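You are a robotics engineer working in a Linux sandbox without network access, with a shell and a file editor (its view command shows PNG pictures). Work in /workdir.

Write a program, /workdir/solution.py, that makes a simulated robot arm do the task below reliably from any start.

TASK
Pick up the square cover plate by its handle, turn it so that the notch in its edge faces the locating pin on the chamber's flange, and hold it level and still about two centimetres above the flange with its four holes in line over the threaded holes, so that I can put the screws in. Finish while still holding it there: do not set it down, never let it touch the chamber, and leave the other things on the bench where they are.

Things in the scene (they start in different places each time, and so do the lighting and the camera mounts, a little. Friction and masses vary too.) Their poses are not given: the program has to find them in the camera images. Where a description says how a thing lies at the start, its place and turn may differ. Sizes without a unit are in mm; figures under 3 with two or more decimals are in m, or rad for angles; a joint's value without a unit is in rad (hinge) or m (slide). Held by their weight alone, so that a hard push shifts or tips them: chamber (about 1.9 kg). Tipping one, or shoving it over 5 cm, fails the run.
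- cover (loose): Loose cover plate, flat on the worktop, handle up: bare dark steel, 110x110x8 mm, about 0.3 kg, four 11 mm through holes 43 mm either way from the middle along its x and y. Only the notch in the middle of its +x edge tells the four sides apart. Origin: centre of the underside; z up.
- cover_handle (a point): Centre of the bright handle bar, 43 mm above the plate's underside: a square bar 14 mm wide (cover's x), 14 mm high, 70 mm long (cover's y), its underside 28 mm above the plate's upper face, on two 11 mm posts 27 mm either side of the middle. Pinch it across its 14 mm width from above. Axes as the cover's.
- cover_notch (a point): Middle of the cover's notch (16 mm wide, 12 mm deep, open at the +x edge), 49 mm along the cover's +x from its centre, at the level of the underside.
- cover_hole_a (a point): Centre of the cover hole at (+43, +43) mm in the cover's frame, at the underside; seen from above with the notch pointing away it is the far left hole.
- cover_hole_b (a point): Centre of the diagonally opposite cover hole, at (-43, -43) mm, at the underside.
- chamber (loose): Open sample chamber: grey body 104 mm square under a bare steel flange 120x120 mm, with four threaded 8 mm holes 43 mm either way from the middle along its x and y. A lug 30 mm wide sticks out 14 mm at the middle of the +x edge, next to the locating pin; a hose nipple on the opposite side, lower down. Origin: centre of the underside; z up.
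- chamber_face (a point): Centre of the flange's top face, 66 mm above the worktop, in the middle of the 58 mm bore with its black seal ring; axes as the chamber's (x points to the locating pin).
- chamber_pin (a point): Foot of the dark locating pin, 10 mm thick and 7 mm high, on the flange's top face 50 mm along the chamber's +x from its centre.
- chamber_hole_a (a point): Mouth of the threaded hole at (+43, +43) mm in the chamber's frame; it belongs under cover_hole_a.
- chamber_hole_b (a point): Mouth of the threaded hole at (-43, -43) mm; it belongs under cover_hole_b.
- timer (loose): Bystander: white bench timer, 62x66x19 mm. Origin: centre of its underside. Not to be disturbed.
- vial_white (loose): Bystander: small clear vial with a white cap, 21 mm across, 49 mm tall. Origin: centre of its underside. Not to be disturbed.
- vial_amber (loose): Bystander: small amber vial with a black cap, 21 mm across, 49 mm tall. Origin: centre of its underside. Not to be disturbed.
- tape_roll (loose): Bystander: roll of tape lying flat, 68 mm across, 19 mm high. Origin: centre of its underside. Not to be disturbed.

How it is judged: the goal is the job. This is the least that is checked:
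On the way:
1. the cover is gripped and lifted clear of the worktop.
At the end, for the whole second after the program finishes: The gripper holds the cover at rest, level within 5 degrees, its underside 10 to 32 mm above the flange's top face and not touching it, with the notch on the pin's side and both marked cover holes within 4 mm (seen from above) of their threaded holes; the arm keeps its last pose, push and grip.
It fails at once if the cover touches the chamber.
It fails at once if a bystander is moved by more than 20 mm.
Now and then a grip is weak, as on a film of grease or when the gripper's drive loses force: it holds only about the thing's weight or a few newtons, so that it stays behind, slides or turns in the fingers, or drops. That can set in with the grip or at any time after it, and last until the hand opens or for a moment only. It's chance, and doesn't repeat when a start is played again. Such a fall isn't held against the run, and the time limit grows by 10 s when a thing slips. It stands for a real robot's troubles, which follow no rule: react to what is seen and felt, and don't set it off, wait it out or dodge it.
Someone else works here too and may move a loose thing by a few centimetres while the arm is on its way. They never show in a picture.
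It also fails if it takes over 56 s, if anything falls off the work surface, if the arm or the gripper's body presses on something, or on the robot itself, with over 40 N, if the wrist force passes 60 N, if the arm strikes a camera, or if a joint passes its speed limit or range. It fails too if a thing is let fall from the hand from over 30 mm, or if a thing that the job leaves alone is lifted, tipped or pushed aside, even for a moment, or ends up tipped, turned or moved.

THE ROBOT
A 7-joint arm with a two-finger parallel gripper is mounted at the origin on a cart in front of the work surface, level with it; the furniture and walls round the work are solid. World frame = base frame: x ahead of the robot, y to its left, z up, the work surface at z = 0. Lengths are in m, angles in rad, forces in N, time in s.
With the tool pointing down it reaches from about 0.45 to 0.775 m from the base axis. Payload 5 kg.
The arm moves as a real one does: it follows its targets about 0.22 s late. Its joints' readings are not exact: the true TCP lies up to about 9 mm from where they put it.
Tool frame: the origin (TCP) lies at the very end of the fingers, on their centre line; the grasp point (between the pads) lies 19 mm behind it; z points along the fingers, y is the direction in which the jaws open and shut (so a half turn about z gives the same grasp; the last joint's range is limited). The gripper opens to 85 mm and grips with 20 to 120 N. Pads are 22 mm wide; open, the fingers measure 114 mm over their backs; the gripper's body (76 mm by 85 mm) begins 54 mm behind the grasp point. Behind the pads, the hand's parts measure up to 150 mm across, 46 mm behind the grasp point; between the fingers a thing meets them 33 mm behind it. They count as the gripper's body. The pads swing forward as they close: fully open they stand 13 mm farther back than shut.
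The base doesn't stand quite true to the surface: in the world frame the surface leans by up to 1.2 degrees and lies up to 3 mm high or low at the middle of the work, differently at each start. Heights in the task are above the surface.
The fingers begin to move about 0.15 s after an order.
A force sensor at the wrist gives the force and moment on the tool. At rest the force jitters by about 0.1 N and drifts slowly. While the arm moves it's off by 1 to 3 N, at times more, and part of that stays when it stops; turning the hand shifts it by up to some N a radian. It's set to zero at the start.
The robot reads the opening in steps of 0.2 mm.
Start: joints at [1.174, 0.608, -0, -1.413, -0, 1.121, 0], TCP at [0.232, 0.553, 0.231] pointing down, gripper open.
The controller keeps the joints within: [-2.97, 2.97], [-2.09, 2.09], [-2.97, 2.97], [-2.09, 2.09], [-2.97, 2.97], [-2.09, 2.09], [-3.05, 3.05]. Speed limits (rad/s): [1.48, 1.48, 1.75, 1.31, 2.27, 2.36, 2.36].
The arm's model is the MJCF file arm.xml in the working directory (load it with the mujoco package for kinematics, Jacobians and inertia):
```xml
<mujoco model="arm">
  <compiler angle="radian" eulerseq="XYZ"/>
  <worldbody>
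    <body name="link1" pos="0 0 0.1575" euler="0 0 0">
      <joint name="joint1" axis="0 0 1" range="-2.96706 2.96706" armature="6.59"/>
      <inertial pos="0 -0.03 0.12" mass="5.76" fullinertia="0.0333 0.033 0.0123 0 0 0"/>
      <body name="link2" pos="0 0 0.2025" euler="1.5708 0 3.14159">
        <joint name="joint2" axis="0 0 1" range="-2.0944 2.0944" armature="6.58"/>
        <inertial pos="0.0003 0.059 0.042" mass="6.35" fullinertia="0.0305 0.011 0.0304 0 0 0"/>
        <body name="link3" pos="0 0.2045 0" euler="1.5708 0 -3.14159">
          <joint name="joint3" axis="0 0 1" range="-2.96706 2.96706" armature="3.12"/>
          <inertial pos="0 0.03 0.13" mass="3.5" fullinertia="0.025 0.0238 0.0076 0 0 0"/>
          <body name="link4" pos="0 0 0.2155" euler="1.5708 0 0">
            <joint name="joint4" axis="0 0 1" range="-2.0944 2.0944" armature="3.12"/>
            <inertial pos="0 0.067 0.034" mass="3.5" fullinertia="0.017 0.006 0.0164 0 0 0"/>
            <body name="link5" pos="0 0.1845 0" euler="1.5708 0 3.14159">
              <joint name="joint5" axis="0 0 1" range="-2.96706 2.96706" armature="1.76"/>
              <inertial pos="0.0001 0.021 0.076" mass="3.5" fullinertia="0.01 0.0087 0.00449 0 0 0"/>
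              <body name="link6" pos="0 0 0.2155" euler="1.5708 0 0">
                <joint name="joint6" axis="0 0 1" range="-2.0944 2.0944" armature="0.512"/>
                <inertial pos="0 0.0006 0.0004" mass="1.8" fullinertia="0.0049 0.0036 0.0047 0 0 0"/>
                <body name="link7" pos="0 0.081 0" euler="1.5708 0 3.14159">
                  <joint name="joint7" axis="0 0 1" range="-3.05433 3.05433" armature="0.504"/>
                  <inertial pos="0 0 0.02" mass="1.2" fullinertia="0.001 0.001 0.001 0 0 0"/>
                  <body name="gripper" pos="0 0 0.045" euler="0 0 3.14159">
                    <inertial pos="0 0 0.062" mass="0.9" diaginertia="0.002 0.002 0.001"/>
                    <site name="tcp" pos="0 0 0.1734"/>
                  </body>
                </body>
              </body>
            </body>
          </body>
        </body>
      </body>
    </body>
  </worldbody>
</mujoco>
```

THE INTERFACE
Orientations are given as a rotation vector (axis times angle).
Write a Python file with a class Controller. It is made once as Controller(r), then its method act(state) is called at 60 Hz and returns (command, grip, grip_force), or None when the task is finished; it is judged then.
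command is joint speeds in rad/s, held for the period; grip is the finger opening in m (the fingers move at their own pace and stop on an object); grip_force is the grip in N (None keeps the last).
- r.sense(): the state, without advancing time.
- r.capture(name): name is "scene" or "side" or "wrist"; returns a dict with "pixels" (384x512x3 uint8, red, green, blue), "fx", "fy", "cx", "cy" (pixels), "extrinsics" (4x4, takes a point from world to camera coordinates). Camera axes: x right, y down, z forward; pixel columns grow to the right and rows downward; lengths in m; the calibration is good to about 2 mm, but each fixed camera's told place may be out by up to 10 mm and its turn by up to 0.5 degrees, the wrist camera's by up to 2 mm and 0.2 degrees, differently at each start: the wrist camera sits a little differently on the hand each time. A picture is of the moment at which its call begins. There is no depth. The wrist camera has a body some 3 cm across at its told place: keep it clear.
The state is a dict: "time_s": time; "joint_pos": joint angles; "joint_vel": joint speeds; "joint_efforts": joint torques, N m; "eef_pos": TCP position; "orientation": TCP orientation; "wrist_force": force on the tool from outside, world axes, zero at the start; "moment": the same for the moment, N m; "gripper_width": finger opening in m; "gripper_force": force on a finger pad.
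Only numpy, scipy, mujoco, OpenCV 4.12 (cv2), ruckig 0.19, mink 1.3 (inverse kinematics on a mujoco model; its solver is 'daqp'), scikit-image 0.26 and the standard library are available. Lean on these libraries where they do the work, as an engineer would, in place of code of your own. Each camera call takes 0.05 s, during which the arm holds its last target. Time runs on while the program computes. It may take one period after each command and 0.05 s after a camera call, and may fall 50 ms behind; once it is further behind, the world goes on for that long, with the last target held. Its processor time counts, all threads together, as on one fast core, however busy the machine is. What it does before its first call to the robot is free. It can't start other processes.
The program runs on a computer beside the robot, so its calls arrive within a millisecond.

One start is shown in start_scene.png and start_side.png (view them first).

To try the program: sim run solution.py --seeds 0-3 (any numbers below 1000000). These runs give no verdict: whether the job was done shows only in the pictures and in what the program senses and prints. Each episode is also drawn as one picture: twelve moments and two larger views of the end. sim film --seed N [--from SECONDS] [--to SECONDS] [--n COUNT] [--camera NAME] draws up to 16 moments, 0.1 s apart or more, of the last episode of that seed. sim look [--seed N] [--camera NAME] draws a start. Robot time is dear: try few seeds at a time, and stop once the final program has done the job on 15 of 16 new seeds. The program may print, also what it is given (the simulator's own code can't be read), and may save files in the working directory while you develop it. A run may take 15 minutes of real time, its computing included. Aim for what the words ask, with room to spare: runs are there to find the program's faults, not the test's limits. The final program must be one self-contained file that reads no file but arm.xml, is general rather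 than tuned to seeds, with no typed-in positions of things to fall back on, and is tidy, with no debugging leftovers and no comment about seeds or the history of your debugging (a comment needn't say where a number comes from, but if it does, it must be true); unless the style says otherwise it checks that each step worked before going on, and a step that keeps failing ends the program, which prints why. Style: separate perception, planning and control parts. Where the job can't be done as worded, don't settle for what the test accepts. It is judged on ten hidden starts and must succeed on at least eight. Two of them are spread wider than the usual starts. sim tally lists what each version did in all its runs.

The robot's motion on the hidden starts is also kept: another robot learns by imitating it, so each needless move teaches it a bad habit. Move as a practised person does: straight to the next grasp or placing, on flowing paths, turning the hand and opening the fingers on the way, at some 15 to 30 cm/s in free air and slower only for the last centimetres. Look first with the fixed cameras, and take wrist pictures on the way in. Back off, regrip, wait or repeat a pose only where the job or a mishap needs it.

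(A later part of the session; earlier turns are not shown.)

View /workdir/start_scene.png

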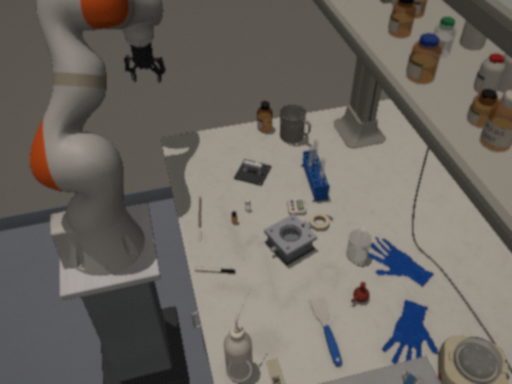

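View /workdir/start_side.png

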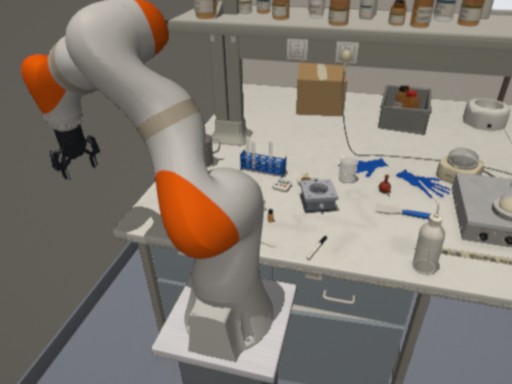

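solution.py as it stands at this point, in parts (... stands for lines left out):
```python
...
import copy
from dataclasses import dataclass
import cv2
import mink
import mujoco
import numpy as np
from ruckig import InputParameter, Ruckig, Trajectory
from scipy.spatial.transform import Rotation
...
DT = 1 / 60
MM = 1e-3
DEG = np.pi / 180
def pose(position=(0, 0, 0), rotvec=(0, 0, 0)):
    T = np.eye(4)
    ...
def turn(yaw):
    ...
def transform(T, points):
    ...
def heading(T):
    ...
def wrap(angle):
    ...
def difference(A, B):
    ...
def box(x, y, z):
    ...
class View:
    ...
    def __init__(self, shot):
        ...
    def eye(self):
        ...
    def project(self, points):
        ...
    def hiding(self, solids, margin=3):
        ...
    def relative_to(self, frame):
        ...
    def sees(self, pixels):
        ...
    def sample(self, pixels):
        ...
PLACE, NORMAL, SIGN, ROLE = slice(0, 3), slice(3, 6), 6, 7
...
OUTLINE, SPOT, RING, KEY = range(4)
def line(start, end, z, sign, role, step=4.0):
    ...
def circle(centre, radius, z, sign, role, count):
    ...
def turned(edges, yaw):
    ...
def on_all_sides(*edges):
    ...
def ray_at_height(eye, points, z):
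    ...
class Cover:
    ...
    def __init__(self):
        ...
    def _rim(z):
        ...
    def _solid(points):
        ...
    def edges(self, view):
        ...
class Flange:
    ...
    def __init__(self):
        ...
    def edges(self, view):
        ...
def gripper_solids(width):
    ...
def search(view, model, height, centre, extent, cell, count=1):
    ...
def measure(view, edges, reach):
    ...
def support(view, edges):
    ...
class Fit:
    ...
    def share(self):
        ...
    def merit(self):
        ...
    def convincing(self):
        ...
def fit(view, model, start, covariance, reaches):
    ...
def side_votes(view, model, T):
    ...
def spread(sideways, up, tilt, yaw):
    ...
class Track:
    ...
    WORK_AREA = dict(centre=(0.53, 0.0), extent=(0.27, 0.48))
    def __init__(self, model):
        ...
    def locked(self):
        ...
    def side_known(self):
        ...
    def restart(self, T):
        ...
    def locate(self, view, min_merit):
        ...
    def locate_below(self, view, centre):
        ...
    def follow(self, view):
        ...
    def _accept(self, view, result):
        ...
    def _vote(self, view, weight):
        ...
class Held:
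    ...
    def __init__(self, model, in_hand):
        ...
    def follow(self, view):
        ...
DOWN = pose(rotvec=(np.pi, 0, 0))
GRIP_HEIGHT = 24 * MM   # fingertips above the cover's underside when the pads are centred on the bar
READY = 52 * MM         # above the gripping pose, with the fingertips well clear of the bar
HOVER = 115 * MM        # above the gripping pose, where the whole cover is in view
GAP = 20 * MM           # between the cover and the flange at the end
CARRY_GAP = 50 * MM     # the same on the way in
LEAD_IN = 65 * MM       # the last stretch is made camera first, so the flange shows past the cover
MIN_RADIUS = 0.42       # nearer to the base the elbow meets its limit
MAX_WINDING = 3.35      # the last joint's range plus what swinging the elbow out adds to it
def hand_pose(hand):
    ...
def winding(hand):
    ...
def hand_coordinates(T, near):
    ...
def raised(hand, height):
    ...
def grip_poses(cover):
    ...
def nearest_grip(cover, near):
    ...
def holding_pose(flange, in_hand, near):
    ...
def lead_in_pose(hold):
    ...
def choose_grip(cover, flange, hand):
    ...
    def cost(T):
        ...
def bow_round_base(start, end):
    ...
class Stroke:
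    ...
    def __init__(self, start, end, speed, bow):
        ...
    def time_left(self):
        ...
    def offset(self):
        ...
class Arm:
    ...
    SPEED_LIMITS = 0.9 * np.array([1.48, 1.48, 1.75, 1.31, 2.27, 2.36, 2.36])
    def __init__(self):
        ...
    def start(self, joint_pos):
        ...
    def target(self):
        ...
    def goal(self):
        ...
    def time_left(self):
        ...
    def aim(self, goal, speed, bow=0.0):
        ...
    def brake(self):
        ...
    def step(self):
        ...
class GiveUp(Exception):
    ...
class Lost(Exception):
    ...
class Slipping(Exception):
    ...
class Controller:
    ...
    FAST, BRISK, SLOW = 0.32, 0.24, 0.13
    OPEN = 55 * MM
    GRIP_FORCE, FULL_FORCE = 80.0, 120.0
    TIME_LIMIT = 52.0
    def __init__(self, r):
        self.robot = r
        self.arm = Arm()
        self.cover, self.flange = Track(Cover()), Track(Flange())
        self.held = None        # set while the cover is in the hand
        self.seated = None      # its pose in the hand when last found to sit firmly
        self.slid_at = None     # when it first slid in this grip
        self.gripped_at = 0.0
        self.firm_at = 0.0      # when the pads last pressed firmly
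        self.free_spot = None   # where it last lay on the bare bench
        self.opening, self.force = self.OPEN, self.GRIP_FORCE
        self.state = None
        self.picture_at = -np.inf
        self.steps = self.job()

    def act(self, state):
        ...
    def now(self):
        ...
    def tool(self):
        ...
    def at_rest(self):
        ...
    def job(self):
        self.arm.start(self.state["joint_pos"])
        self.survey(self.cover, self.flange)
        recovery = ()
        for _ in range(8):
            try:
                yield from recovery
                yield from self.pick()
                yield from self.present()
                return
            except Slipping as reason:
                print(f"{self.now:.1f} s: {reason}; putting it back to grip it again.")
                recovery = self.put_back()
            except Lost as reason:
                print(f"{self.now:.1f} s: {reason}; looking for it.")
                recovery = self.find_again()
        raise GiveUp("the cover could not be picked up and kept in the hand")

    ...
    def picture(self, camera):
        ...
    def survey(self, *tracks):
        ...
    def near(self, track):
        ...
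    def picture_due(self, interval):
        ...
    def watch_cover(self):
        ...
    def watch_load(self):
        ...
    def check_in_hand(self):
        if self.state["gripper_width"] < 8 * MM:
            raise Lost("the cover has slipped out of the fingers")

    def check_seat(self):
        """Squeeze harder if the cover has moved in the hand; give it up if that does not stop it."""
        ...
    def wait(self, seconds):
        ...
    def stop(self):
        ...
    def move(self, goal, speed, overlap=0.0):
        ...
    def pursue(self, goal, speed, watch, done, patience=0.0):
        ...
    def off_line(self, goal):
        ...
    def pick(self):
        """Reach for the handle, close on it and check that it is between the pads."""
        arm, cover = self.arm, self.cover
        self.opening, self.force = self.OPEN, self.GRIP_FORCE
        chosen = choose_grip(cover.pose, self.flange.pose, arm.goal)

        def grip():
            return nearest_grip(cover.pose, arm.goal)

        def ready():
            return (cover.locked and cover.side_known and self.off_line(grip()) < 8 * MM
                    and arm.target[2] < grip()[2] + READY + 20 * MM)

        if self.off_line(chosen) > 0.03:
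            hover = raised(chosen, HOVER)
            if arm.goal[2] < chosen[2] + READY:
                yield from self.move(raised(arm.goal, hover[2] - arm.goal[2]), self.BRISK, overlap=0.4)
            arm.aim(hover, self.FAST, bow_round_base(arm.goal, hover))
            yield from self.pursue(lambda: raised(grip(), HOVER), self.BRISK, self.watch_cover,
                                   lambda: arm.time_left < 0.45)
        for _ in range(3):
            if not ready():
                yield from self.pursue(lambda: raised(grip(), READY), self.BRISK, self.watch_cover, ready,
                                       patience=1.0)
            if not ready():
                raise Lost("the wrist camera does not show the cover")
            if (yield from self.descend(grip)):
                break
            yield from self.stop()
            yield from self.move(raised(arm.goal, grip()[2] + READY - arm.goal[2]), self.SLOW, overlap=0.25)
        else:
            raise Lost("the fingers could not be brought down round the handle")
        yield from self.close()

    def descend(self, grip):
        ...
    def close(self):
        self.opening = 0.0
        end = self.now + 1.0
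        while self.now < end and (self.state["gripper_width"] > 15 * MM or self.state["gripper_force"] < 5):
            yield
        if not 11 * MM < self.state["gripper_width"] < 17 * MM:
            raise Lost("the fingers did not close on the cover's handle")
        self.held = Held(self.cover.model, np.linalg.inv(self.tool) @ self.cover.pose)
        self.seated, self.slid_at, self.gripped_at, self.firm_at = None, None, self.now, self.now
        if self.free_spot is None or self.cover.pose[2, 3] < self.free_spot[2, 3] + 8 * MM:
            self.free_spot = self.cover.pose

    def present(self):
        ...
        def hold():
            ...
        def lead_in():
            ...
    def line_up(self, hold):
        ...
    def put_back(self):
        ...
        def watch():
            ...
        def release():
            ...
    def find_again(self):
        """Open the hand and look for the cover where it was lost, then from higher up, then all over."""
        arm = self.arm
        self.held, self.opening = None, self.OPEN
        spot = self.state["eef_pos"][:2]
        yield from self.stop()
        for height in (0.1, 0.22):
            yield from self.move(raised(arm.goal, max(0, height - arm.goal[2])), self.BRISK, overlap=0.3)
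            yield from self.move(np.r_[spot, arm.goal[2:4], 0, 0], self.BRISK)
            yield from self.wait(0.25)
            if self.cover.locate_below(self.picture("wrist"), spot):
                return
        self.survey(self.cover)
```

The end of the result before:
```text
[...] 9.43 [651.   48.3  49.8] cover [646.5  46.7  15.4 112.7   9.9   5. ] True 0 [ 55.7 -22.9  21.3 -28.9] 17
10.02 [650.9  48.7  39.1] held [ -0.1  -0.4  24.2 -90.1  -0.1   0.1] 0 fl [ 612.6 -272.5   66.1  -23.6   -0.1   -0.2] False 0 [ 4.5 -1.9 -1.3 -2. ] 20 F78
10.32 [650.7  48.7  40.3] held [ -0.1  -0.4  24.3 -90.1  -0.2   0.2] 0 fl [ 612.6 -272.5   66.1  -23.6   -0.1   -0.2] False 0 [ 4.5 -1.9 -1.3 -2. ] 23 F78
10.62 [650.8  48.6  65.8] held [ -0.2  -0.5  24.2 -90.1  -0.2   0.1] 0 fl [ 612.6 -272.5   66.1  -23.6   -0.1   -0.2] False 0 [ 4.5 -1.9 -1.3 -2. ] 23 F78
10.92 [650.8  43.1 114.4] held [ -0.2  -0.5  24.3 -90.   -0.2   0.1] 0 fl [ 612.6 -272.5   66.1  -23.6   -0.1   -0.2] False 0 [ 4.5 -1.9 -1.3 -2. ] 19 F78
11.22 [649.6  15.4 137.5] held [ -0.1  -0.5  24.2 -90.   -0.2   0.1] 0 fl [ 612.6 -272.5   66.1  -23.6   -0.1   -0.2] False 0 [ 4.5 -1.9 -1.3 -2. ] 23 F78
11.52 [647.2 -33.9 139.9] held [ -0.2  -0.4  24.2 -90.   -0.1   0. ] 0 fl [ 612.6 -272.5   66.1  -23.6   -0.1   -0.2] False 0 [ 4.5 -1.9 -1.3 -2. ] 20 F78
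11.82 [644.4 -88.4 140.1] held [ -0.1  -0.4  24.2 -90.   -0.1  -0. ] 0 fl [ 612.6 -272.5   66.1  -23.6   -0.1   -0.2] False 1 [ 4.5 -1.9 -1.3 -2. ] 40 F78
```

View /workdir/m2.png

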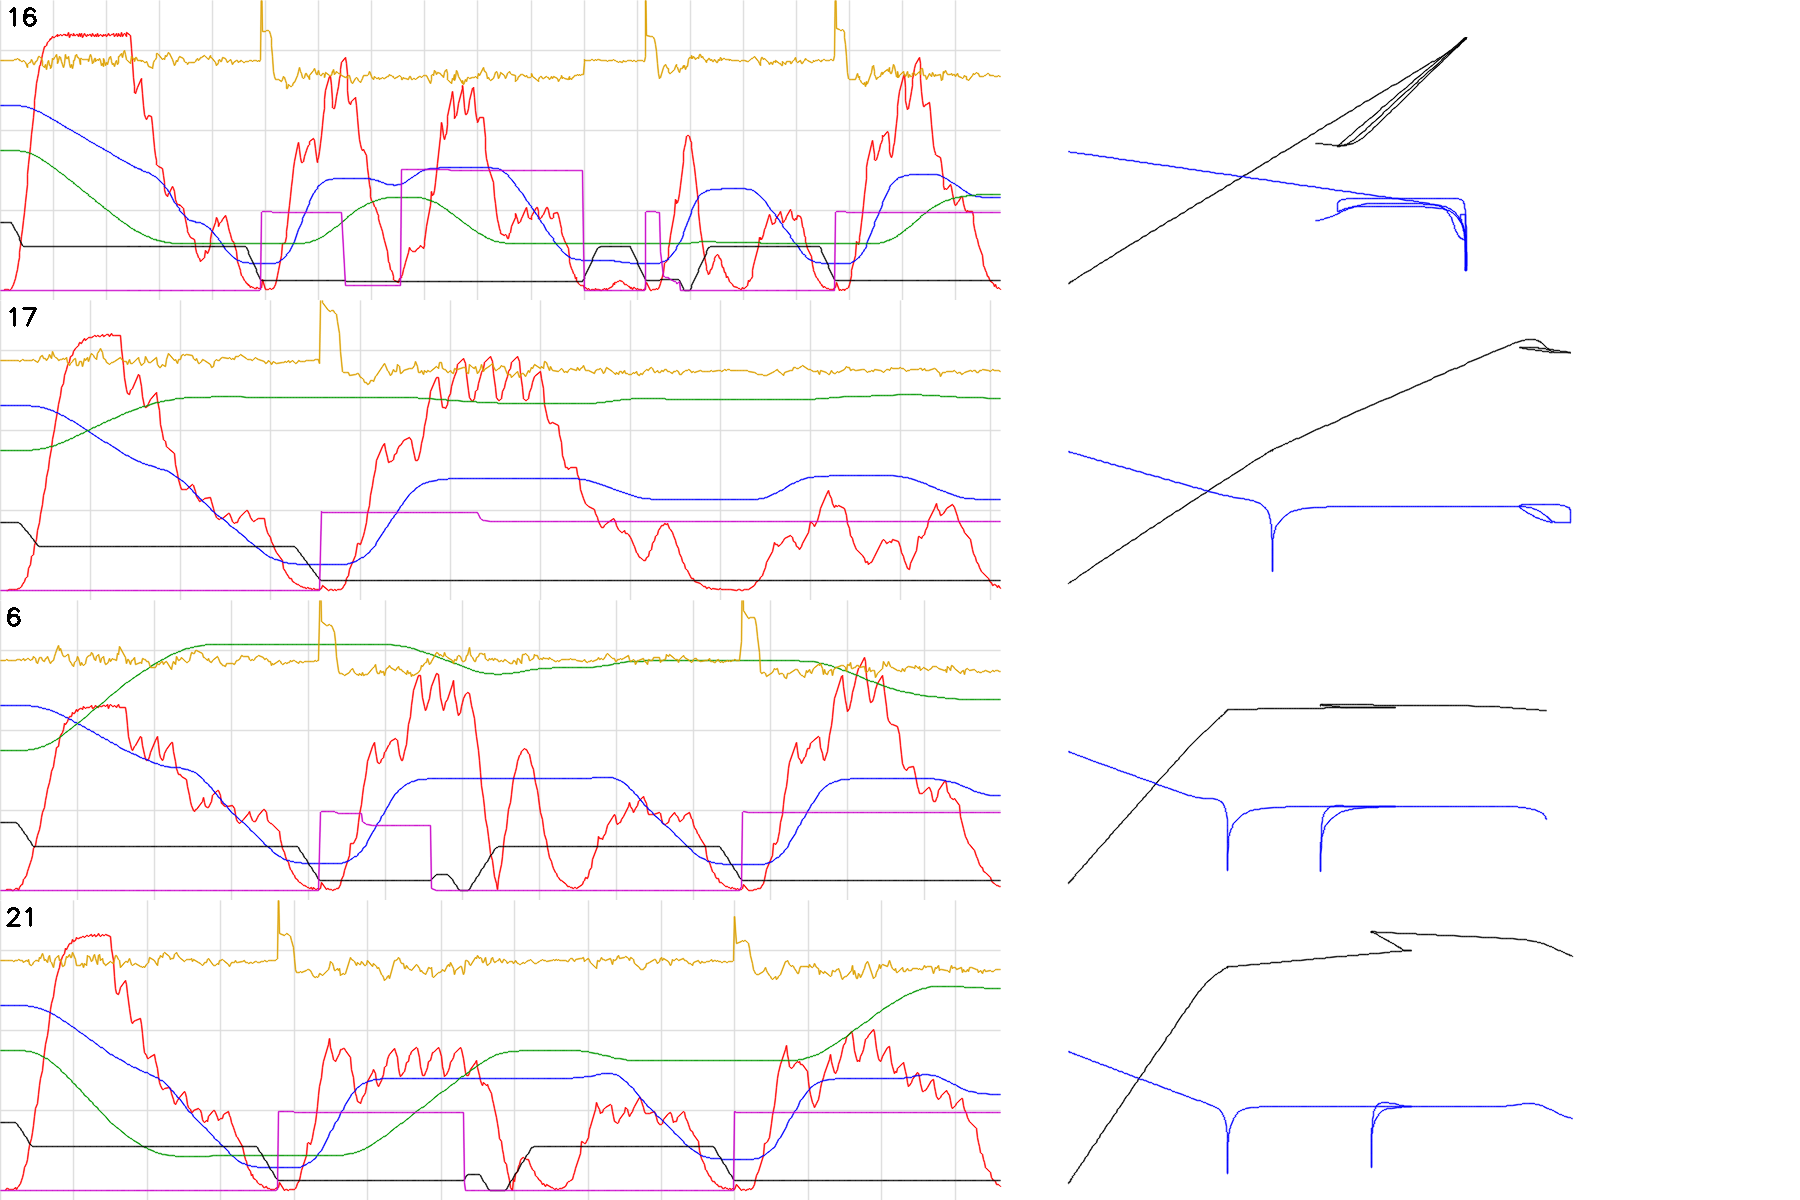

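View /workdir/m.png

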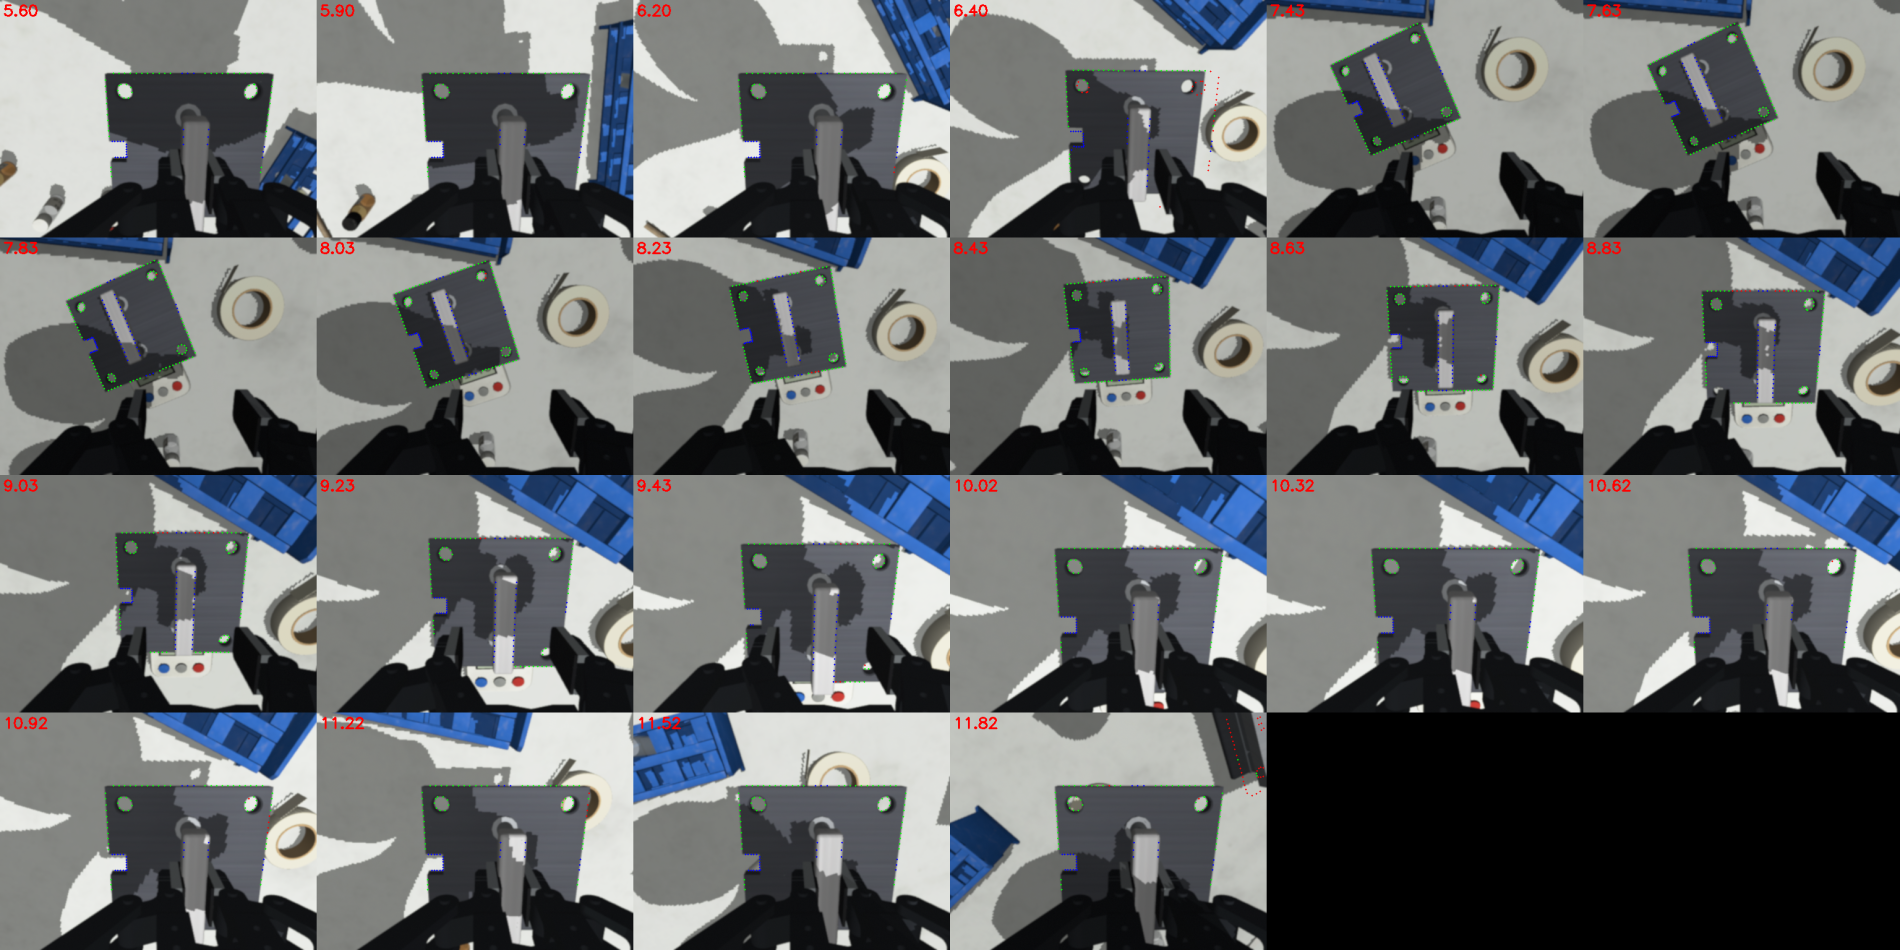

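```bash
cd /workdir; python - <<'E'
s=open('solution.py').read()
def rep(a,b):
    global s
    assert s.count(a)==1,(s.count(a),a)
    s=s.replace(a,b)
rep('''        if self.free_spot is None or self.cover.pose[2, 3] < self.free_spot[2, 3] + 8 * MM:
            self.free_spot = self.cover.pose
''','''        lay = self.cover.pose
        if self.free_spot is None or (lay[2, 3] < self.free_spot[2, 3] + 10 * MM and lay[2, 2] > np.cos(3 * DEG)):
            self.free_spot = lay
''')
rep('''            raise Lost("the cover has slipped out of the fingers")
''','''            raise Lost("the cover has slipped out of the fingers")
        if self.state["gripper_force"] > 3:
            self.last_spot = self.state["eef_pos"][:2]
''')
rep('''        self.free_spot = None   #''','''        self.last_spot = None   # where it was last seen or felt
        self.free_spot = None   #''')
rep('''        chosen = choose_grip(''','''        self.last_spot = cover.pose[:2, 3]
        chosen = choose_grip(''')
rep('''        spot = self.state["eef_pos"][:2]
''','')
rep("np.r_[spot, arm.goal[2:4], 0, 0]","np.r_[self.last_spot, arm.goal[2:4], 0, 0]")
rep('self.picture("wrist"), spot)','self.picture("wrist"), self.last_spot)')
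rep('''                yield from self.present()
                return
''','''                yield from self.present()
                return self.report()
''')
rep('''    # Looking
''','''    def report(self):
        cover = np.linalg.inv(self.flange.pose) @ self.tool @ self.held.pose
        holes = np.array([(43, 43, 0), (-43, -43, 0)]) * MM
        offset = np.linalg.norm((transform(cover, holes) - holes)[:, :2], axis=1).max()
        print(f"{self.now:.1f} s: holding the cover {cover[2, 3] / MM:.0f} mm above the flange, "
              f"its holes within {offset / MM:.1f} mm as the wrist camera measures it.")

    # Looking
''')
open('solution.py','w').write(s)
E
cat solution.py; awk 'length>120' solution.py
```

```text
"""Pick up the cover plate and hold it, lined up, two centimetres above the chamber's flange.

Perception: edge models of the cover and the flange are found in the fixed cameras' pictures and
    then tracked with the wrist camera. The held cover and the flange are measured by the same
    camera, so errors of its mount and of the joint readings largely cancel.
Planning:   chooses the way round to grip, and turns the measured poses into poses of the hand.
Control:    blends straight, jerk-limited strokes and follows them by inverse kinematics.
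Controller: the sequence of the job, with its checks and recoveries.

Poses are 4x4 matrices; lengths are in m and angles in rad.
"""
import copy
from dataclasses import dataclass

import cv2
import mink
import mujoco
import numpy as np
from ruckig import InputParameter, Ruckig, Trajectory
from scipy.spatial.transform import Rotation

cv2.setNumThreads(1)

DT = 1 / 60
MM = 1e-3
DEG = np.pi / 180


def pose(position=(0, 0, 0), rotvec=(0, 0, 0)):
    T = np.eye(4)
    T[:3, :3] = cv2.Rodrigues(np.array(rotvec, float))[0]
    T[:3, 3] = position
    return T


def turn(yaw):
    return pose(rotvec=(0, 0, yaw))


def transform(T, points):
    return points @ T[:3, :3].T + T[:3, 3]


def heading(T):
    return np.arctan2(T[1, 0], T[0, 0])


def wrap(angle):
    return (angle + np.pi) % (2 * np.pi) - np.pi


def difference(A, B):
    """Shift and rotation vector that take pose B to pose A."""
    return np.r_[A[:3, 3] - B[:3, 3], Rotation.from_matrix(A[:3, :3] @ B[:3, :3].T).as_rotvec()]


def box(x, y, z):
    """Corners of a box whose extents are given in mm."""
    return np.array([(i, j, k) for i in x for j in y for k in z]) * MM


# ------------------------------------------------------------------------------------ perception

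class View:
    """One grey picture, its camera, and a mask of the pixels that nothing known stands in front of."""

    def __init__(self, shot):
        self.K = np.array([[shot["fx"], 0, shot["cx"]], [0, shot["fy"], shot["cy"]], [0, 0, 1]])
        self.extrinsics = np.array(shot["extrinsics"])
        self.image = cv2.cvtColor(shot["pixels"].astype(np.float32), cv2.COLOR_RGB2GRAY) + 8
        self.clear = np.zeros(self.image.shape, np.uint8)
        self.clear[4:-4, 4:-4] = 1

    @property
    def eye(self):
        return np.linalg.inv(self.extrinsics)[:3, 3]

    def project(self, points):
        p = transform(self.extrinsics, points) @ self.K.T
        return p[:, :2] / np.maximum(p[:, 2:], 0.01)

    def hiding(self, solids, margin=3):
        """This view with the convex solids (sets of corners) masked out."""
        view = copy.copy(self)
        view.clear = self.clear.copy()
        for corners in solids:
            hull = cv2.convexHull(self.project(corners).round().astype(np.int32))
            cv2.fillConvexPoly(view.clear, hull, 0)
            cv2.polylines(view.clear, [hull], True, 0, 2 * margin)
        return view

    def relative_to(self, frame):
        """This view for points given in another frame."""
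        view = copy.copy(self)
        view.extrinsics = self.extrinsics @ frame
        return view

    def sees(self, pixels):
        height, width = self.clear.shape
        u, v = pixels.round().astype(int).T
        return self.clear[v.clip(0, height - 1), u.clip(0, width - 1)] > 0

    def sample(self, pixels):
        return cv2.remap(self.image, pixels.astype(np.float32), None, cv2.INTER_LINEAR,
                         borderMode=cv2.BORDER_REPLICATE)


# An edge table has a row for each sample: place, level normal, sign and role. The sign is +1 if
# the picture gets brighter along the normal, -1 if darker and 0 if either may be the case.
PLACE, NORMAL, SIGN, ROLE = slice(0, 3), slice(3, 6), 6, 7
# OUTLINE, SPOT and RING are alike on all four sides; a KEY tells the sides apart but is not fitted.
OUTLINE, SPOT, RING, KEY = range(4)


def line(start, end, z, sign, role, step=4.0):
    """Edge samples along a line given in mm; the normal points to its right."""
    start, along = np.array(start, float), np.subtract(end, start)
    length = np.linalg.norm(along)
    count = max(2, round(length / step))
    return np.array([(*(start + along * (i + 0.5) / count) * MM, z * MM,
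                      along[1] / length, -along[0] / length, 0, sign, role) for i in range(count)])


def circle(centre, radius, z, sign, role, count):
    """Edge samples on a circle given in mm; the normal points outwards."""
    angles = (np.arange(count) + 0.5) * 2 * np.pi / count
    return np.array([((centre[0] + radius * c) * MM, (centre[1] + radius * s) * MM, z * MM,
                      c, s, 0, sign, role) for c, s in zip(np.cos(angles), np.sin(angles))])


def turned(edges, yaw):
    edges, T = edges.copy(), turn(yaw)
    edges[:, PLACE], edges[:, NORMAL] = transform(T, edges[:, PLACE]), transform(T, edges[:, NORMAL])
    return edges


def on_all_sides(*edges):
    return np.vstack([turned(np.vstack(edges), k * np.pi / 2) for k in range(4)])


def ray_at_height(eye, points, z):
    """Where the rays from the eye through the points cross the height z."""
    rays = points - eye
    return eye + rays * ((z - eye[2]) / rays[:, 2])[:, None]


class Cover:
    """The cover's silhouette; the origin is the centre of its underside."""

    name = "cover"
    height = 0.0
    thickness = 8 * MM
    face = 4 * MM
    plate = box((-55, 55), (-55, 55), (0, 8))
    handle = [box((-7, 7), (-35, 35), (36, 50)), box((-6, 6), (-33, -21), (8, 36)),
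              box((-6, 6), (21, 33), (8, 36))]

    def __init__(self):
        self.rims = np.vstack([self._rim(z) for z in (0, 8)])
        self.bar = np.vstack([line((6.5, -32), (6.5, 32), 48, -1, KEY), line((-6.5, 32), (-6.5, -32), 48, -1, KEY)])
        self.pattern = self._rim(4)

    @staticmethod
    def _rim(z):
        return np.vstack([
            on_all_sides(line((55, -53), (55, -10), z, 1, OUTLINE), line((55, 10), (55, 53), z, 1, OUTLINE),
                         circle((43, 43), 5.5, z, -1, SPOT, 10)),
            line((54, -8), (44, -8), z, 1, KEY, 2), line((43, -7), (43, 7), z, 1, KEY, 2),
            line((44, 8), (54, 8), z, 1, KEY, 2),
            *(turned(line((55, -6), (55, 6), z, 1, KEY), k * np.pi / 2) for k in (1, 2, 3))])

    @staticmethod
    def _solid(points):
        x, y = points[:, 0] / MM, points[:, 1] / MM
        return ((np.maximum(abs(x), abs(y)) < 54.99) & (np.hypot(abs(x) - 43, abs(y) - 43) > 5.51)
                & ~((x > 42.99) & (abs(y) < 8.01)))

    def edges(self, view):
        """The samples that the view, given in the cover's frame, should show."""
        eye, rims, bar = view.eye, self.rims, self.bar
        rims = rims[~self._solid(ray_at_height(eye, rims[:, PLACE], self.thickness - rims[:, 2]))]
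        rims = rims[view.hiding(self.handle, 1).sees(view.project(rims[:, PLACE]))]
        bar = bar[self._solid(ray_at_height(eye, bar[:, PLACE], self.thickness))]
        return np.vstack([rims, bar[view.sees(view.project(bar[:, PLACE]))]])


class Flange:
    """The top face of the chamber's flange; the origin is its centre."""

    name = "chamber"
    height = 66 * MM
    face = 0.0

    def __init__(self):
        self.pattern = np.vstack([
            on_all_sides(line((60, -58), (60, -17), 0, 0, OUTLINE), line((60, 17), (60, 58), 0, 0, OUTLINE),
                         circle((43, 43), 4.4, 0, 1, SPOT, 12)),
            circle((0, 0), 34.9, 0, 1, RING, 40),
            circle((50, 0), 5.3, 3.5, 1, KEY, 16), line((74, -13), (74, 13), 0, 0, KEY),
            line((63, -15), (73, -15), 0, 0, KEY), line((73, 15), (63, 15), 0, 0, KEY)])
        self.near = np.vstack([self.pattern, circle((0, 0), 32.5, 0, -1, RING, 40),
                               *(turned(line((60, -15), (60, 15), 0, 0, OUTLINE), k * np.pi / 2)
                                 for k in (1, 2, 3))])

    def edges(self, view):
        """The samples that the view, given in the flange's frame, should show."""
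        eye = view.eye
        edges = (self.near if np.linalg.norm(eye) < 0.6 else self.pattern).copy()
        wall_shows = ((eye - edges[:, PLACE]) * edges[:, NORMAL]).sum(1) > 0.02 * eye[2]
        edges[wall_shows & (edges[:, SIGN] == 0), SIGN] = -1
        return edges[view.sees(view.project(edges[:, PLACE]))]


def gripper_solids(width):
    """Convex hulls round the gripper's parts, in the tool frame."""
    half = width / 2 / MM
    solids = []
    for side in (-1, 1):
        solids.append(box((-11, 11), (side * half, side * (half + 14)), (-45, -2)))
        solids.append(np.vstack([box((-14, 14), (side * half, side * (half + 30)), (-42,)),
                                 box((-17, 17), (0, side * (half + 50)), (-80,))]))
    return solids


def search(view, model, height, centre, extent, cell, count=1):
    """The likeliest level poses, up to quarter turns, within a rectangle at the given height.

    The picture is warped onto that plane and its gradient directions are matched with the
    model's. Hidden parts count neither for nor against a pose.
    """
    bins, neutral = 16, 30
    pad = int(0.09 / cell)
    nx, ny = (2 * np.array(extent) / cell).astype(int) + 1
    corner = np.array(centre) - extent
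    plane = np.array([[cell, 0, corner[0] - pad * cell], [0, cell, corner[1] - pad * cell],
                      [0, 0, height + model.face], [0, 0, 1]])
    warp = (view.K @ view.extrinsics[:3] @ plane, (nx + 2 * pad, ny + 2 * pad))
    flat = cv2.warpPerspective(view.image, *warp, flags=cv2.WARP_INVERSE_MAP | cv2.INTER_LINEAR,
                               borderMode=cv2.BORDER_REPLICATE)
    flat = np.log(flat)
    clear = cv2.warpPerspective(view.clear, *warp, flags=cv2.WARP_INVERSE_MAP | cv2.INTER_NEAREST)
    gx, gy = cv2.Sobel(flat, -1, 1, 0, scale=1 / 8), cv2.Sobel(flat, -1, 0, 1, scale=1 / 8)
    size = cv2.magnitude(gx, gy) + 1e-6
    strength = 100 * size / (size + 0.02)
    gx, gy, hidden = gx / size, gy / size, clear == 0
    maps = []
    for angle in np.arange(bins) * 2 * np.pi / bins:
        match = np.maximum(gx * float(np.cos(angle)) + gy * float(np.sin(angle)), 0)
        for _ in range(3):
            match *= match
        response = (match * strength).astype(np.int16)
        response[hidden] = neutral
        maps.append(response)
    maps += [np.maximum(maps[k], maps[k + bins // 2]) for k in range(bins // 2)]

    pattern = model.pattern[model.pattern[:, ROLE] != KEY][::2]
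    best, best_yaw = np.zeros((ny, nx), np.int16), np.zeros((ny, nx))
    for yaw in np.arange(-45, 45, 4.5) * DEG:
        edges = turned(pattern, yaw)
        columns, rows = (edges[:, :2] / cell).round().astype(int).T + pad
        direction = (np.arctan2(edges[:, 4], edges[:, 3]) * bins / (2 * np.pi)).round().astype(int)
        channels = np.where(edges[:, SIGN] == 0, bins + direction % (bins // 2),
                            (direction + (edges[:, SIGN] < 0) * (bins // 2)) % bins)
        total = np.zeros((ny, nx), np.int16)
        for channel, row, column in zip(channels.tolist(), rows.tolist(), columns.tolist()):
            total += maps[channel][row:row + ny, column:column + nx]
        best_yaw[total > best] = yaw
        np.maximum(best, total, out=best)

    poses = []
    for _ in range(count):
        row, column = np.unravel_index(best.argmax(), best.shape)
        poses.append(pose((*(corner + cell * np.array([column, row])), height), (0, 0, best_yaw[row, column])))
        cv2.circle(best, (int(column), int(row)), int(0.012 / cell), 0, -1)
    return poses


def measure(view, edges, reach):
    """Look along each sample's normal: its direction, the edge's offset in pixels and its strength."""
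    pixels = view.project(edges[:, PLACE])
    along = view.project(edges[:, PLACE] + MM * edges[:, NORMAL] @ turn(np.pi / 2)[:3, :3]) - pixels
    normals = along[:, ::-1] * (1, -1) / np.linalg.norm(along, axis=1, keepdims=True)
    outwards = view.project(edges[:, PLACE] + MM * edges[:, NORMAL]) - pixels
    normals *= np.sign((normals * outwards).sum(1, keepdims=True))

    steps = np.arange(-reach - 1, reach + 1.1, 0.5)
    profile = view.sample(pixels[:, None] + steps[:, None] * normals[:, None])
    slope, steps = profile[:, 2:] - profile[:, :-2], steps[1:-1]
    slope = np.where(edges[:, SIGN, None] == 0, abs(slope), slope * edges[:, SIGN, None])
    before, here, after = slope[:, :-2], slope[:, 1:-1], slope[:, 2:]
    peaks = np.where((here >= before) & (here > after), np.maximum(here, 0), 0) / profile[:, 2:-2]
    merit = peaks / (peaks + 0.05) * np.exp(-0.5 * (steps[1:-1] / reach) ** 2)
    at = np.arange(len(edges)), merit.argmax(1)
    shift = 0.25 * (after[at] - before[at]) / np.maximum(2 * here[at] - before[at] - after[at], 1e-6)
    strength = peaks[at] ** 2 / (peaks[at] ** 2 + 0.02 ** 2)
    return normals, steps[1:-1][at[1]] + shift.clip(-0.5, 0.5), strength


def support(view, edges):
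    """How well the picture bears out each sample, from 0 to 1."""
    if not len(edges):
        return np.zeros(0)
    _, offset, strength = measure(view, edges, 2)
    return strength * np.exp(-(offset / 1.3) ** 4)


@dataclass
class Fit:
    pose: np.ndarray
    covariance: np.ndarray
    roles: np.ndarray
    support: np.ndarray

    @property
    def share(self):
        return self.support.sum() / max(1, len(self.support))

    @property
    def merit(self):
        return (self.support - 0.4).sum()

    @property
    def convincing(self):
        """Enough edges agree, and not only the ring or straight ones, to fix both place and turn."""
        off_ring = self.support[self.roles != RING].sum()
        curved = self.support[self.roles != OUTLINE].sum()
        return self.share > 0.6 and off_ring > 20 and curved > 8 and self.support.sum() > 40


def fit(view, model, start, covariance, reaches):
    """Robust Gauss-Newton fit of the model's edges, with a Gaussian prior round the start."""
    T, prior = start.copy(), np.linalg.inv(covariance)
    information = prior
    for i, reach in enumerate(reaches):
        local = view.relative_to(T)
        if i % 2 == 0:
            edges = model.edges(local)
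            edges = edges[edges[:, ROLE] != KEY]
        if len(edges) < 6:
            break
        normals, offset, strength = measure(local, edges, reach)
        arms = edges[:, PLACE] @ T[:3, :3].T
        points = transform(view.extrinsics, arms + T[:3, 3])
        gain = normals * np.diag(view.K)[:2] / points[:, 2:]
        push = np.c_[gain, -(gain * points[:, :2]).sum(1) / points[:, 2]] @ view.extrinsics[:3, :3]
        J = np.c_[push, np.cross(arms, push)]
        pull, step = prior @ difference(start, T), np.zeros(6)
        for scale in (reach / 2, reach / 3, reach / 4):
            weight = strength / (1 + ((offset - J @ step) / scale) ** 2) ** 2
            information = prior + (J.T * weight) @ J
            step = np.linalg.solve(information, pull + J.T @ (weight * offset))
        T[:3, :3] = pose(rotvec=step[3:])[:3, :3] @ T[:3, :3]
        T[:3, 3] += step[:3]
< truncated lines 354-685 >
...= None   # where it was last seen or felt
        self.free_spot = None   # where it last lay on the bare bench
        self.opening, self.force = self.OPEN, self.GRIP_FORCE
        self.state = None
        self.picture_at = -np.inf
        self.steps = self.job()

    def act(self, state):
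        self.state = state
        try:
            if self.now > self.TIME_LIMIT:
                raise GiveUp("out of time")
            next(self.steps)
        except StopIteration:
            return None
        except GiveUp as reason:
            print(f"Giving up: {reason}.")
            return None
        return self.arm.step(), self.opening, self.force

    @property
    def now(self):
        return self.state["time_s"]

    @property
    def tool(self):
        return pose(self.state["eef_pos"], self.state["orientation"])

    @property
    def at_rest(self):
        return not self.arm.strokes and abs(self.arm.joints.q - self.state["joint_pos"]).max() < 0.0012

    def job(self):
        self.arm.start(self.state["joint_pos"])
        self.survey(self.cover, self.flange)
        recovery = ()
        for _ in range(8):
            try:
                yield from recovery
                yield from self.pick()
                yield from self.present()
                return self.report()
            except Slipping as reason:
                print(f"{self.now:.1f} s: {reason}; putting it back to grip it again.")
                recovery = self.put_back()
            except Lost as reason:
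                print(f"{self.now:.1f} s: {reason}; looking for it.")
                recovery = self.find_again()
        raise GiveUp("the cover could not be picked up and kept in the hand")

    def report(self):
        cover = np.linalg.inv(self.flange.pose) @ self.tool @ self.held.pose
        holes = np.array([(43, 43, 0), (-43, -43, 0)]) * MM
        offset = np.linalg.norm((transform(cover, holes) - holes)[:, :2], axis=1).max()
        print(f"{self.now:.1f} s: holding the cover {cover[2, 3] / MM:.0f} mm above the flange, "
              f"its holes within {offset / MM:.1f} mm as the wrist camera measures it.")

    # Looking

    def picture(self, camera):
        """A view with the gripper masked out; self.state is brought to the picture's moment."""
        self.state = self.robot.sense()
        self.picture_at = self.now
        tool = self.tool
        solids = [transform(tool, solid) for solid in gripper_solids(self.state["gripper_width"])]
        return View(self.robot.capture(camera)).hiding(solids)

    def survey(self, *tracks):
        """Find things with the fixed cameras; a faint match will do if neither shows a clear one."""
        for camera, min_merit in (("scene", 24), ("side", 32), ("scene", 10)):
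            view = self.picture(camera)
            tracks = [track for track in tracks if not track.locate(view, min_merit)]
            if not tracks:
                return
        raise GiveUp(f"the fixed cameras do not show the {tracks[0].model.name}")

    def near(self, track):
        return np.linalg.norm(self.state["eef_pos"][:2] - track.pose[:2, 3]) < 0.17

    def picture_due(self, interval):
        return self.now - self.picture_at > interval - DT / 2

    def watch_cover(self):
        """Track the lying cover once it is near; true if a picture was taken."""
        if not (self.near(self.cover) and self.picture_due(0.2)):
            return False
        self.cover.follow(self.picture("wrist"))
        return True

    def watch_load(self):
        """Feel and watch the held cover, and track the flange past it; true if a picture was taken."""
        self.check_in_hand()
        if self.state["gripper_force"] < 0.6 * self.GRIP_FORCE and self.now > self.gripped_at + 0.1:
            self.force = self.FULL_FORCE
        if self.state["gripper_force"] > 12:
            self.firm_at = self.now
        elif self.now - self.firm_at > 0.5:
            raise Slipping("the gripper has lost its force on the cover")
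        wary = self.near(self.flange) or self.force == self.FULL_FORCE
        if not self.picture_due(0.2 if wary else 0.3):
            return False
        view = self.picture("wrist")
        self.held.follow(view.relative_to(self.tool))
        self.check_seat()
        cover = self.tool @ self.held.pose
        self.flange.follow(view.hiding([transform(cover, s) for s in [Cover.plate] + Cover.handle]))
        return True

    def check_in_hand(self):
        if self.state["gripper_width"] < 8 * MM:
            raise Lost("the cover has slipped out of the fingers")
        if self.state["gripper_force"] > 3:
            self.last_spot = self.state["eef_pos"][:2]

    def check_seat(self):
        """Squeeze harder if the cover has moved in the hand; give it up if that does not stop it."""
        if self.held.misses > 2:
            raise Slipping("the cover no longer hangs as it should")
        if self.held.misses:
            return
        if self.seated is None:
            self.seated = self.held.pose
        moved = difference(self.held.pose, self.seated)
        if np.linalg.norm(moved[:3]) > 2.5 * MM or np.linalg.norm(moved[3:]) > 3 * DEG:
            again = self.slid_at is not None and self.now - self.slid_at > 0.3
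            self.seated, self.force = self.held.pose, self.FULL_FORCE
            self.slid_at = self.slid_at or self.now
            if again:
                raise Slipping("the cover keeps sliding in the fingers")
        bar = transform(self.held.pose, np.array([0, 0, 43 * MM]))
        if bar[2] > -7 * MM or abs(bar[0]) > 15 * MM or -self.held.pose[2, 2] < np.cos(12 * DEG):
            raise Slipping("the cover has slid too far in the fingers")

    # Moving

    def wait(self, seconds):
        end = self.now + seconds
        while self.now < end:
            yield

    def stop(self):
        self.arm.brake()
        while self.arm.strokes:
            yield

    def move(self, goal, speed, overlap=0.0):
        self.arm.aim(goal, speed)
        while self.arm.time_left > overlap:
            yield

    def pursue(self, goal, speed, watch, done, patience=0.0):
        """Head for goal(), corrected after each picture, until done().

        Returns false if that has not come about `patience` seconds after the arm's target stopped.
        """
        self.arm.aim(goal(), speed)
        deadline = np.inf
        while not done():
            if not self.arm.strokes:
                deadline = min(deadline, self.now + patience)
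            if self.now > deadline:
                return False
            yield
            if watch():
                self.arm.aim(goal(), speed)
        return True

    def off_line(self, goal):
        """How far the arm's target is to the side of the goal, counting its turn."""
        error = goal - self.arm.target
        return np.linalg.norm(error[:2]) + 0.05 * abs(error[3])

    # Steps

    def pick(self):
        """Reach for the handle, close on it and check that it is between the pads."""
        arm, cover = self.arm, self.cover
        self.opening, self.force = self.OPEN, self.GRIP_FORCE
        self.last_spot = cover.pose[:2, 3]
        chosen = choose_grip(cover.pose, self.flange.pose, arm.goal)

        def grip():
            return nearest_grip(cover.pose, arm.goal)

        def ready():
            return (cover.locked and cover.side_known and self.off_line(grip()) < 8 * MM
                    and arm.target[2] < grip()[2] + READY + 20 * MM)

        if self.off_line(chosen) > 0.03:
            hover = raised(chosen, HOVER)
            if arm.goal[2] < chosen[2] + READY:
                yield from self.move(raised(arm.goal, hover[2] - arm.goal[2]), self.BRISK, overlap=0.4)
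            arm.aim(hover, self.FAST, bow_round_base(arm.goal, hover))
            yield from self.pursue(lambda: raised(grip(), HOVER), self.BRISK, self.watch_cover,
                                   lambda: arm.time_left < 0.45)
        for _ in range(3):
            if not ready():
                yield from self.pursue(lambda: raised(grip(), READY), self.BRISK, self.watch_cover, ready,
                                       patience=1.0)
            if not ready():
                raise Lost("the wrist camera does not show the cover")
            if (yield from self.descend(grip)):
                break
            yield from self.stop()
            yield from self.move(raised(arm.goal, grip()[2] + READY - arm.goal[2]), self.SLOW, overlap=0.25)
        else:
            raise Lost("the fingers could not be brought down round the handle")
        yield from self.close()

    def descend(self, grip):
        """Lower the open fingers round the bar; false if they meet something or the cover moves."""
        arm = self.arm
        unloaded = self.state["wrist_force"]
        arm.aim(grip(), self.SLOW)
        while arm.strokes or self.state["eef_pos"][2] > arm.goal[2] + 8 * MM:
            yield
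            if np.linalg.norm(self.state["wrist_force"] - unloaded) > 14:
                return False
            if self.watch_cover():
                error = grip() - arm.goal
                if self.cover.misses > 1 or np.linalg.norm(error[:3]) > 10 * MM:
                    return False
                if arm.time_left > 0.15 or np.linalg.norm(error[:3]) > 2 * MM:
                    arm.aim(grip(), self.SLOW)
        return True

    def close(self):
        self.opening = 0.0
        end = self.now + 1.0
        while self.now < end and (self.state["gripper_width"] > 15 * MM or self.state["gripper_force"] < 5):
            yield
        if not 11 * MM < self.state["gripper_width"] < 17 * MM:
            raise Lost("the fingers did not close on the cover's handle")
        self.held = Held(self.cover.model, np.linalg.inv(self.tool) @ self.cover.pose)
        self.seated, self.slid_at, self.gripped_at, self.firm_at = None, None, self.now, self.now
        lay = self.cover.pose
        if self.free_spot is None or (lay[2, 3] < self.free_spot[2, 3] + 10 * MM and lay[2, 2] > np.cos(3 * DEG)):
            self.free_spot = lay

    def present(self):
        """Lift the cover, bring it in over the flange and hold it there."""
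        arm, flange = self.arm, self.flange
        picked = arm.goal

        def hold():
            return holding_pose(flange.pose, self.held.pose, arm.goal)

        def lead_in():
            return lead_in_pose(hold())

        top = raised(picked, max(lead_in()[2] - picked[2], 0.04))
        crowded = np.linalg.norm(flange.pose[:2, 3] - picked[:2]) < 0.18
        clear = top[2] - 0.02 if crowded else picked[2] + 0.03
        yield from self.pursue(lambda: top, self.BRISK, self.watch_load, lambda: arm.target[2] > clear)
        arm.aim(lead_in(), self.FAST, bow_round_base(arm.goal, lead_in()))
        yield from self.pursue(lead_in, self.BRISK, self.watch_load, lambda: arm.time_left < 0.4)
        for _ in range(3):
            if (yield from self.line_up(hold)):
                return
            print(f"{self.now:.1f} s: the flange is not where expected; backing off to look.")
            yield from self.stop()
            above = raised(arm.goal, max(0, lead_in()[2] - arm.goal[2]))
            yield from self.pursue(lambda: above, self.SLOW, self.watch_load, lambda: arm.time_left < 0.3)
            seen = yield from self.pursue(lead_in, self.BRISK, self.watch_load, patience=1.0,
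                                          done=lambda: flange.locked and flange.side_known and arm.time_left < 0.3)
            if not seen:
                self.survey(flange)
                yield from self.pursue(lead_in, self.BRISK, self.watch_load, lambda: not arm.strokes)
        raise GiveUp("the cover could not be lined up with the flange")

    def line_up(self, hold):
        """Glide in and, once the flange has been measured, down; true when at rest and in line."""
        arm, flange = self.arm, self.flange
        measured = yield from self.pursue(lambda: raised(hold(), CARRY_GAP - GAP), self.SLOW, self.watch_load,
                                          lambda: flange.locked and flange.side_known)
        if not measured:
            return False
        arm.aim(hold(), self.SLOW / 2)
        deadline = self.now + arm.time_left + 4.0
        while self.now < deadline:
            yield
            if not self.watch_load():
                continue
            if flange.misses > 2:
                return False
            error = hold() - arm.goal
            in_line = (np.linalg.norm(error[:2]) + 0.06 * abs(error[3]) < 1.0 * MM and abs(error[2]) < 2 * MM
                       and np.linalg.norm(error[4:]) < 1.5 * DEG)
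            steady = not self.held.misses and self.held.creep < 0.5 * MM
            if arm.time_left > 0.25 or not in_line:
                arm.aim(hold(), self.SLOW)
            elif self.at_rest and steady and flange.locked:
                return True
        return False

    def put_back(self):
        """Lower the cover where it lay, a place known to be free, and let go just above the bench."""
        arm = self.arm

        def watch():
            self.check_in_hand()
            if not self.picture_due(0.2):
                return False
            view = self.picture("wrist")
            self.held.follow(view.relative_to(self.tool))
            return True

        def release():
            # The stiff arm must not press the cover down, so leave more room if its pose is unsure.
            room = 22 * MM if self.held.misses else 3 * MM
            return raised(hand_coordinates(self.free_spot @ np.linalg.inv(self.held.pose), arm.goal), room)

        yield from self.stop()
        self.check_in_hand()
        if self.off_line(release()) > 0.01:
            over = raised(release(), Flange.height + CARRY_GAP)
            above = raised(arm.goal, max(0, over[2] - arm.goal[2]))
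            yield from self.pursue(lambda: above, self.BRISK, watch, lambda: arm.time_left < 0.3)
            yield from self.pursue(lambda: over, self.FAST, watch, lambda: arm.time_left < 0.3)
        yield from self.pursue(release, self.SLOW, watch, lambda: not arm.strokes)
        yield from self.wait(0.1)
        self.held, self.opening = None, self.OPEN
        yield from self.wait(0.45)
        self.cover.pose = self.free_spot
        self.cover.follow(self.picture("wrist"))

    def find_again(self):
        """Open the hand and look for the cover where it was lost, then from higher up, then all over."""
        arm = self.arm
        self.held, self.opening = None, self.OPEN
        yield from self.stop()
        for height in (0.1, 0.22):
            yield from self.move(raised(arm.goal, max(0, height - arm.goal[2])), self.BRISK, overlap=0.3)
            yield from self.move(np.r_[self.last_spot, arm.goal[2:4], 0, 0], self.BRISK)
            yield from self.wait(0.25)
            if self.cover.locate_below(self.picture("wrist"), self.last_spot):
                return
        self.survey(self.cover)
```

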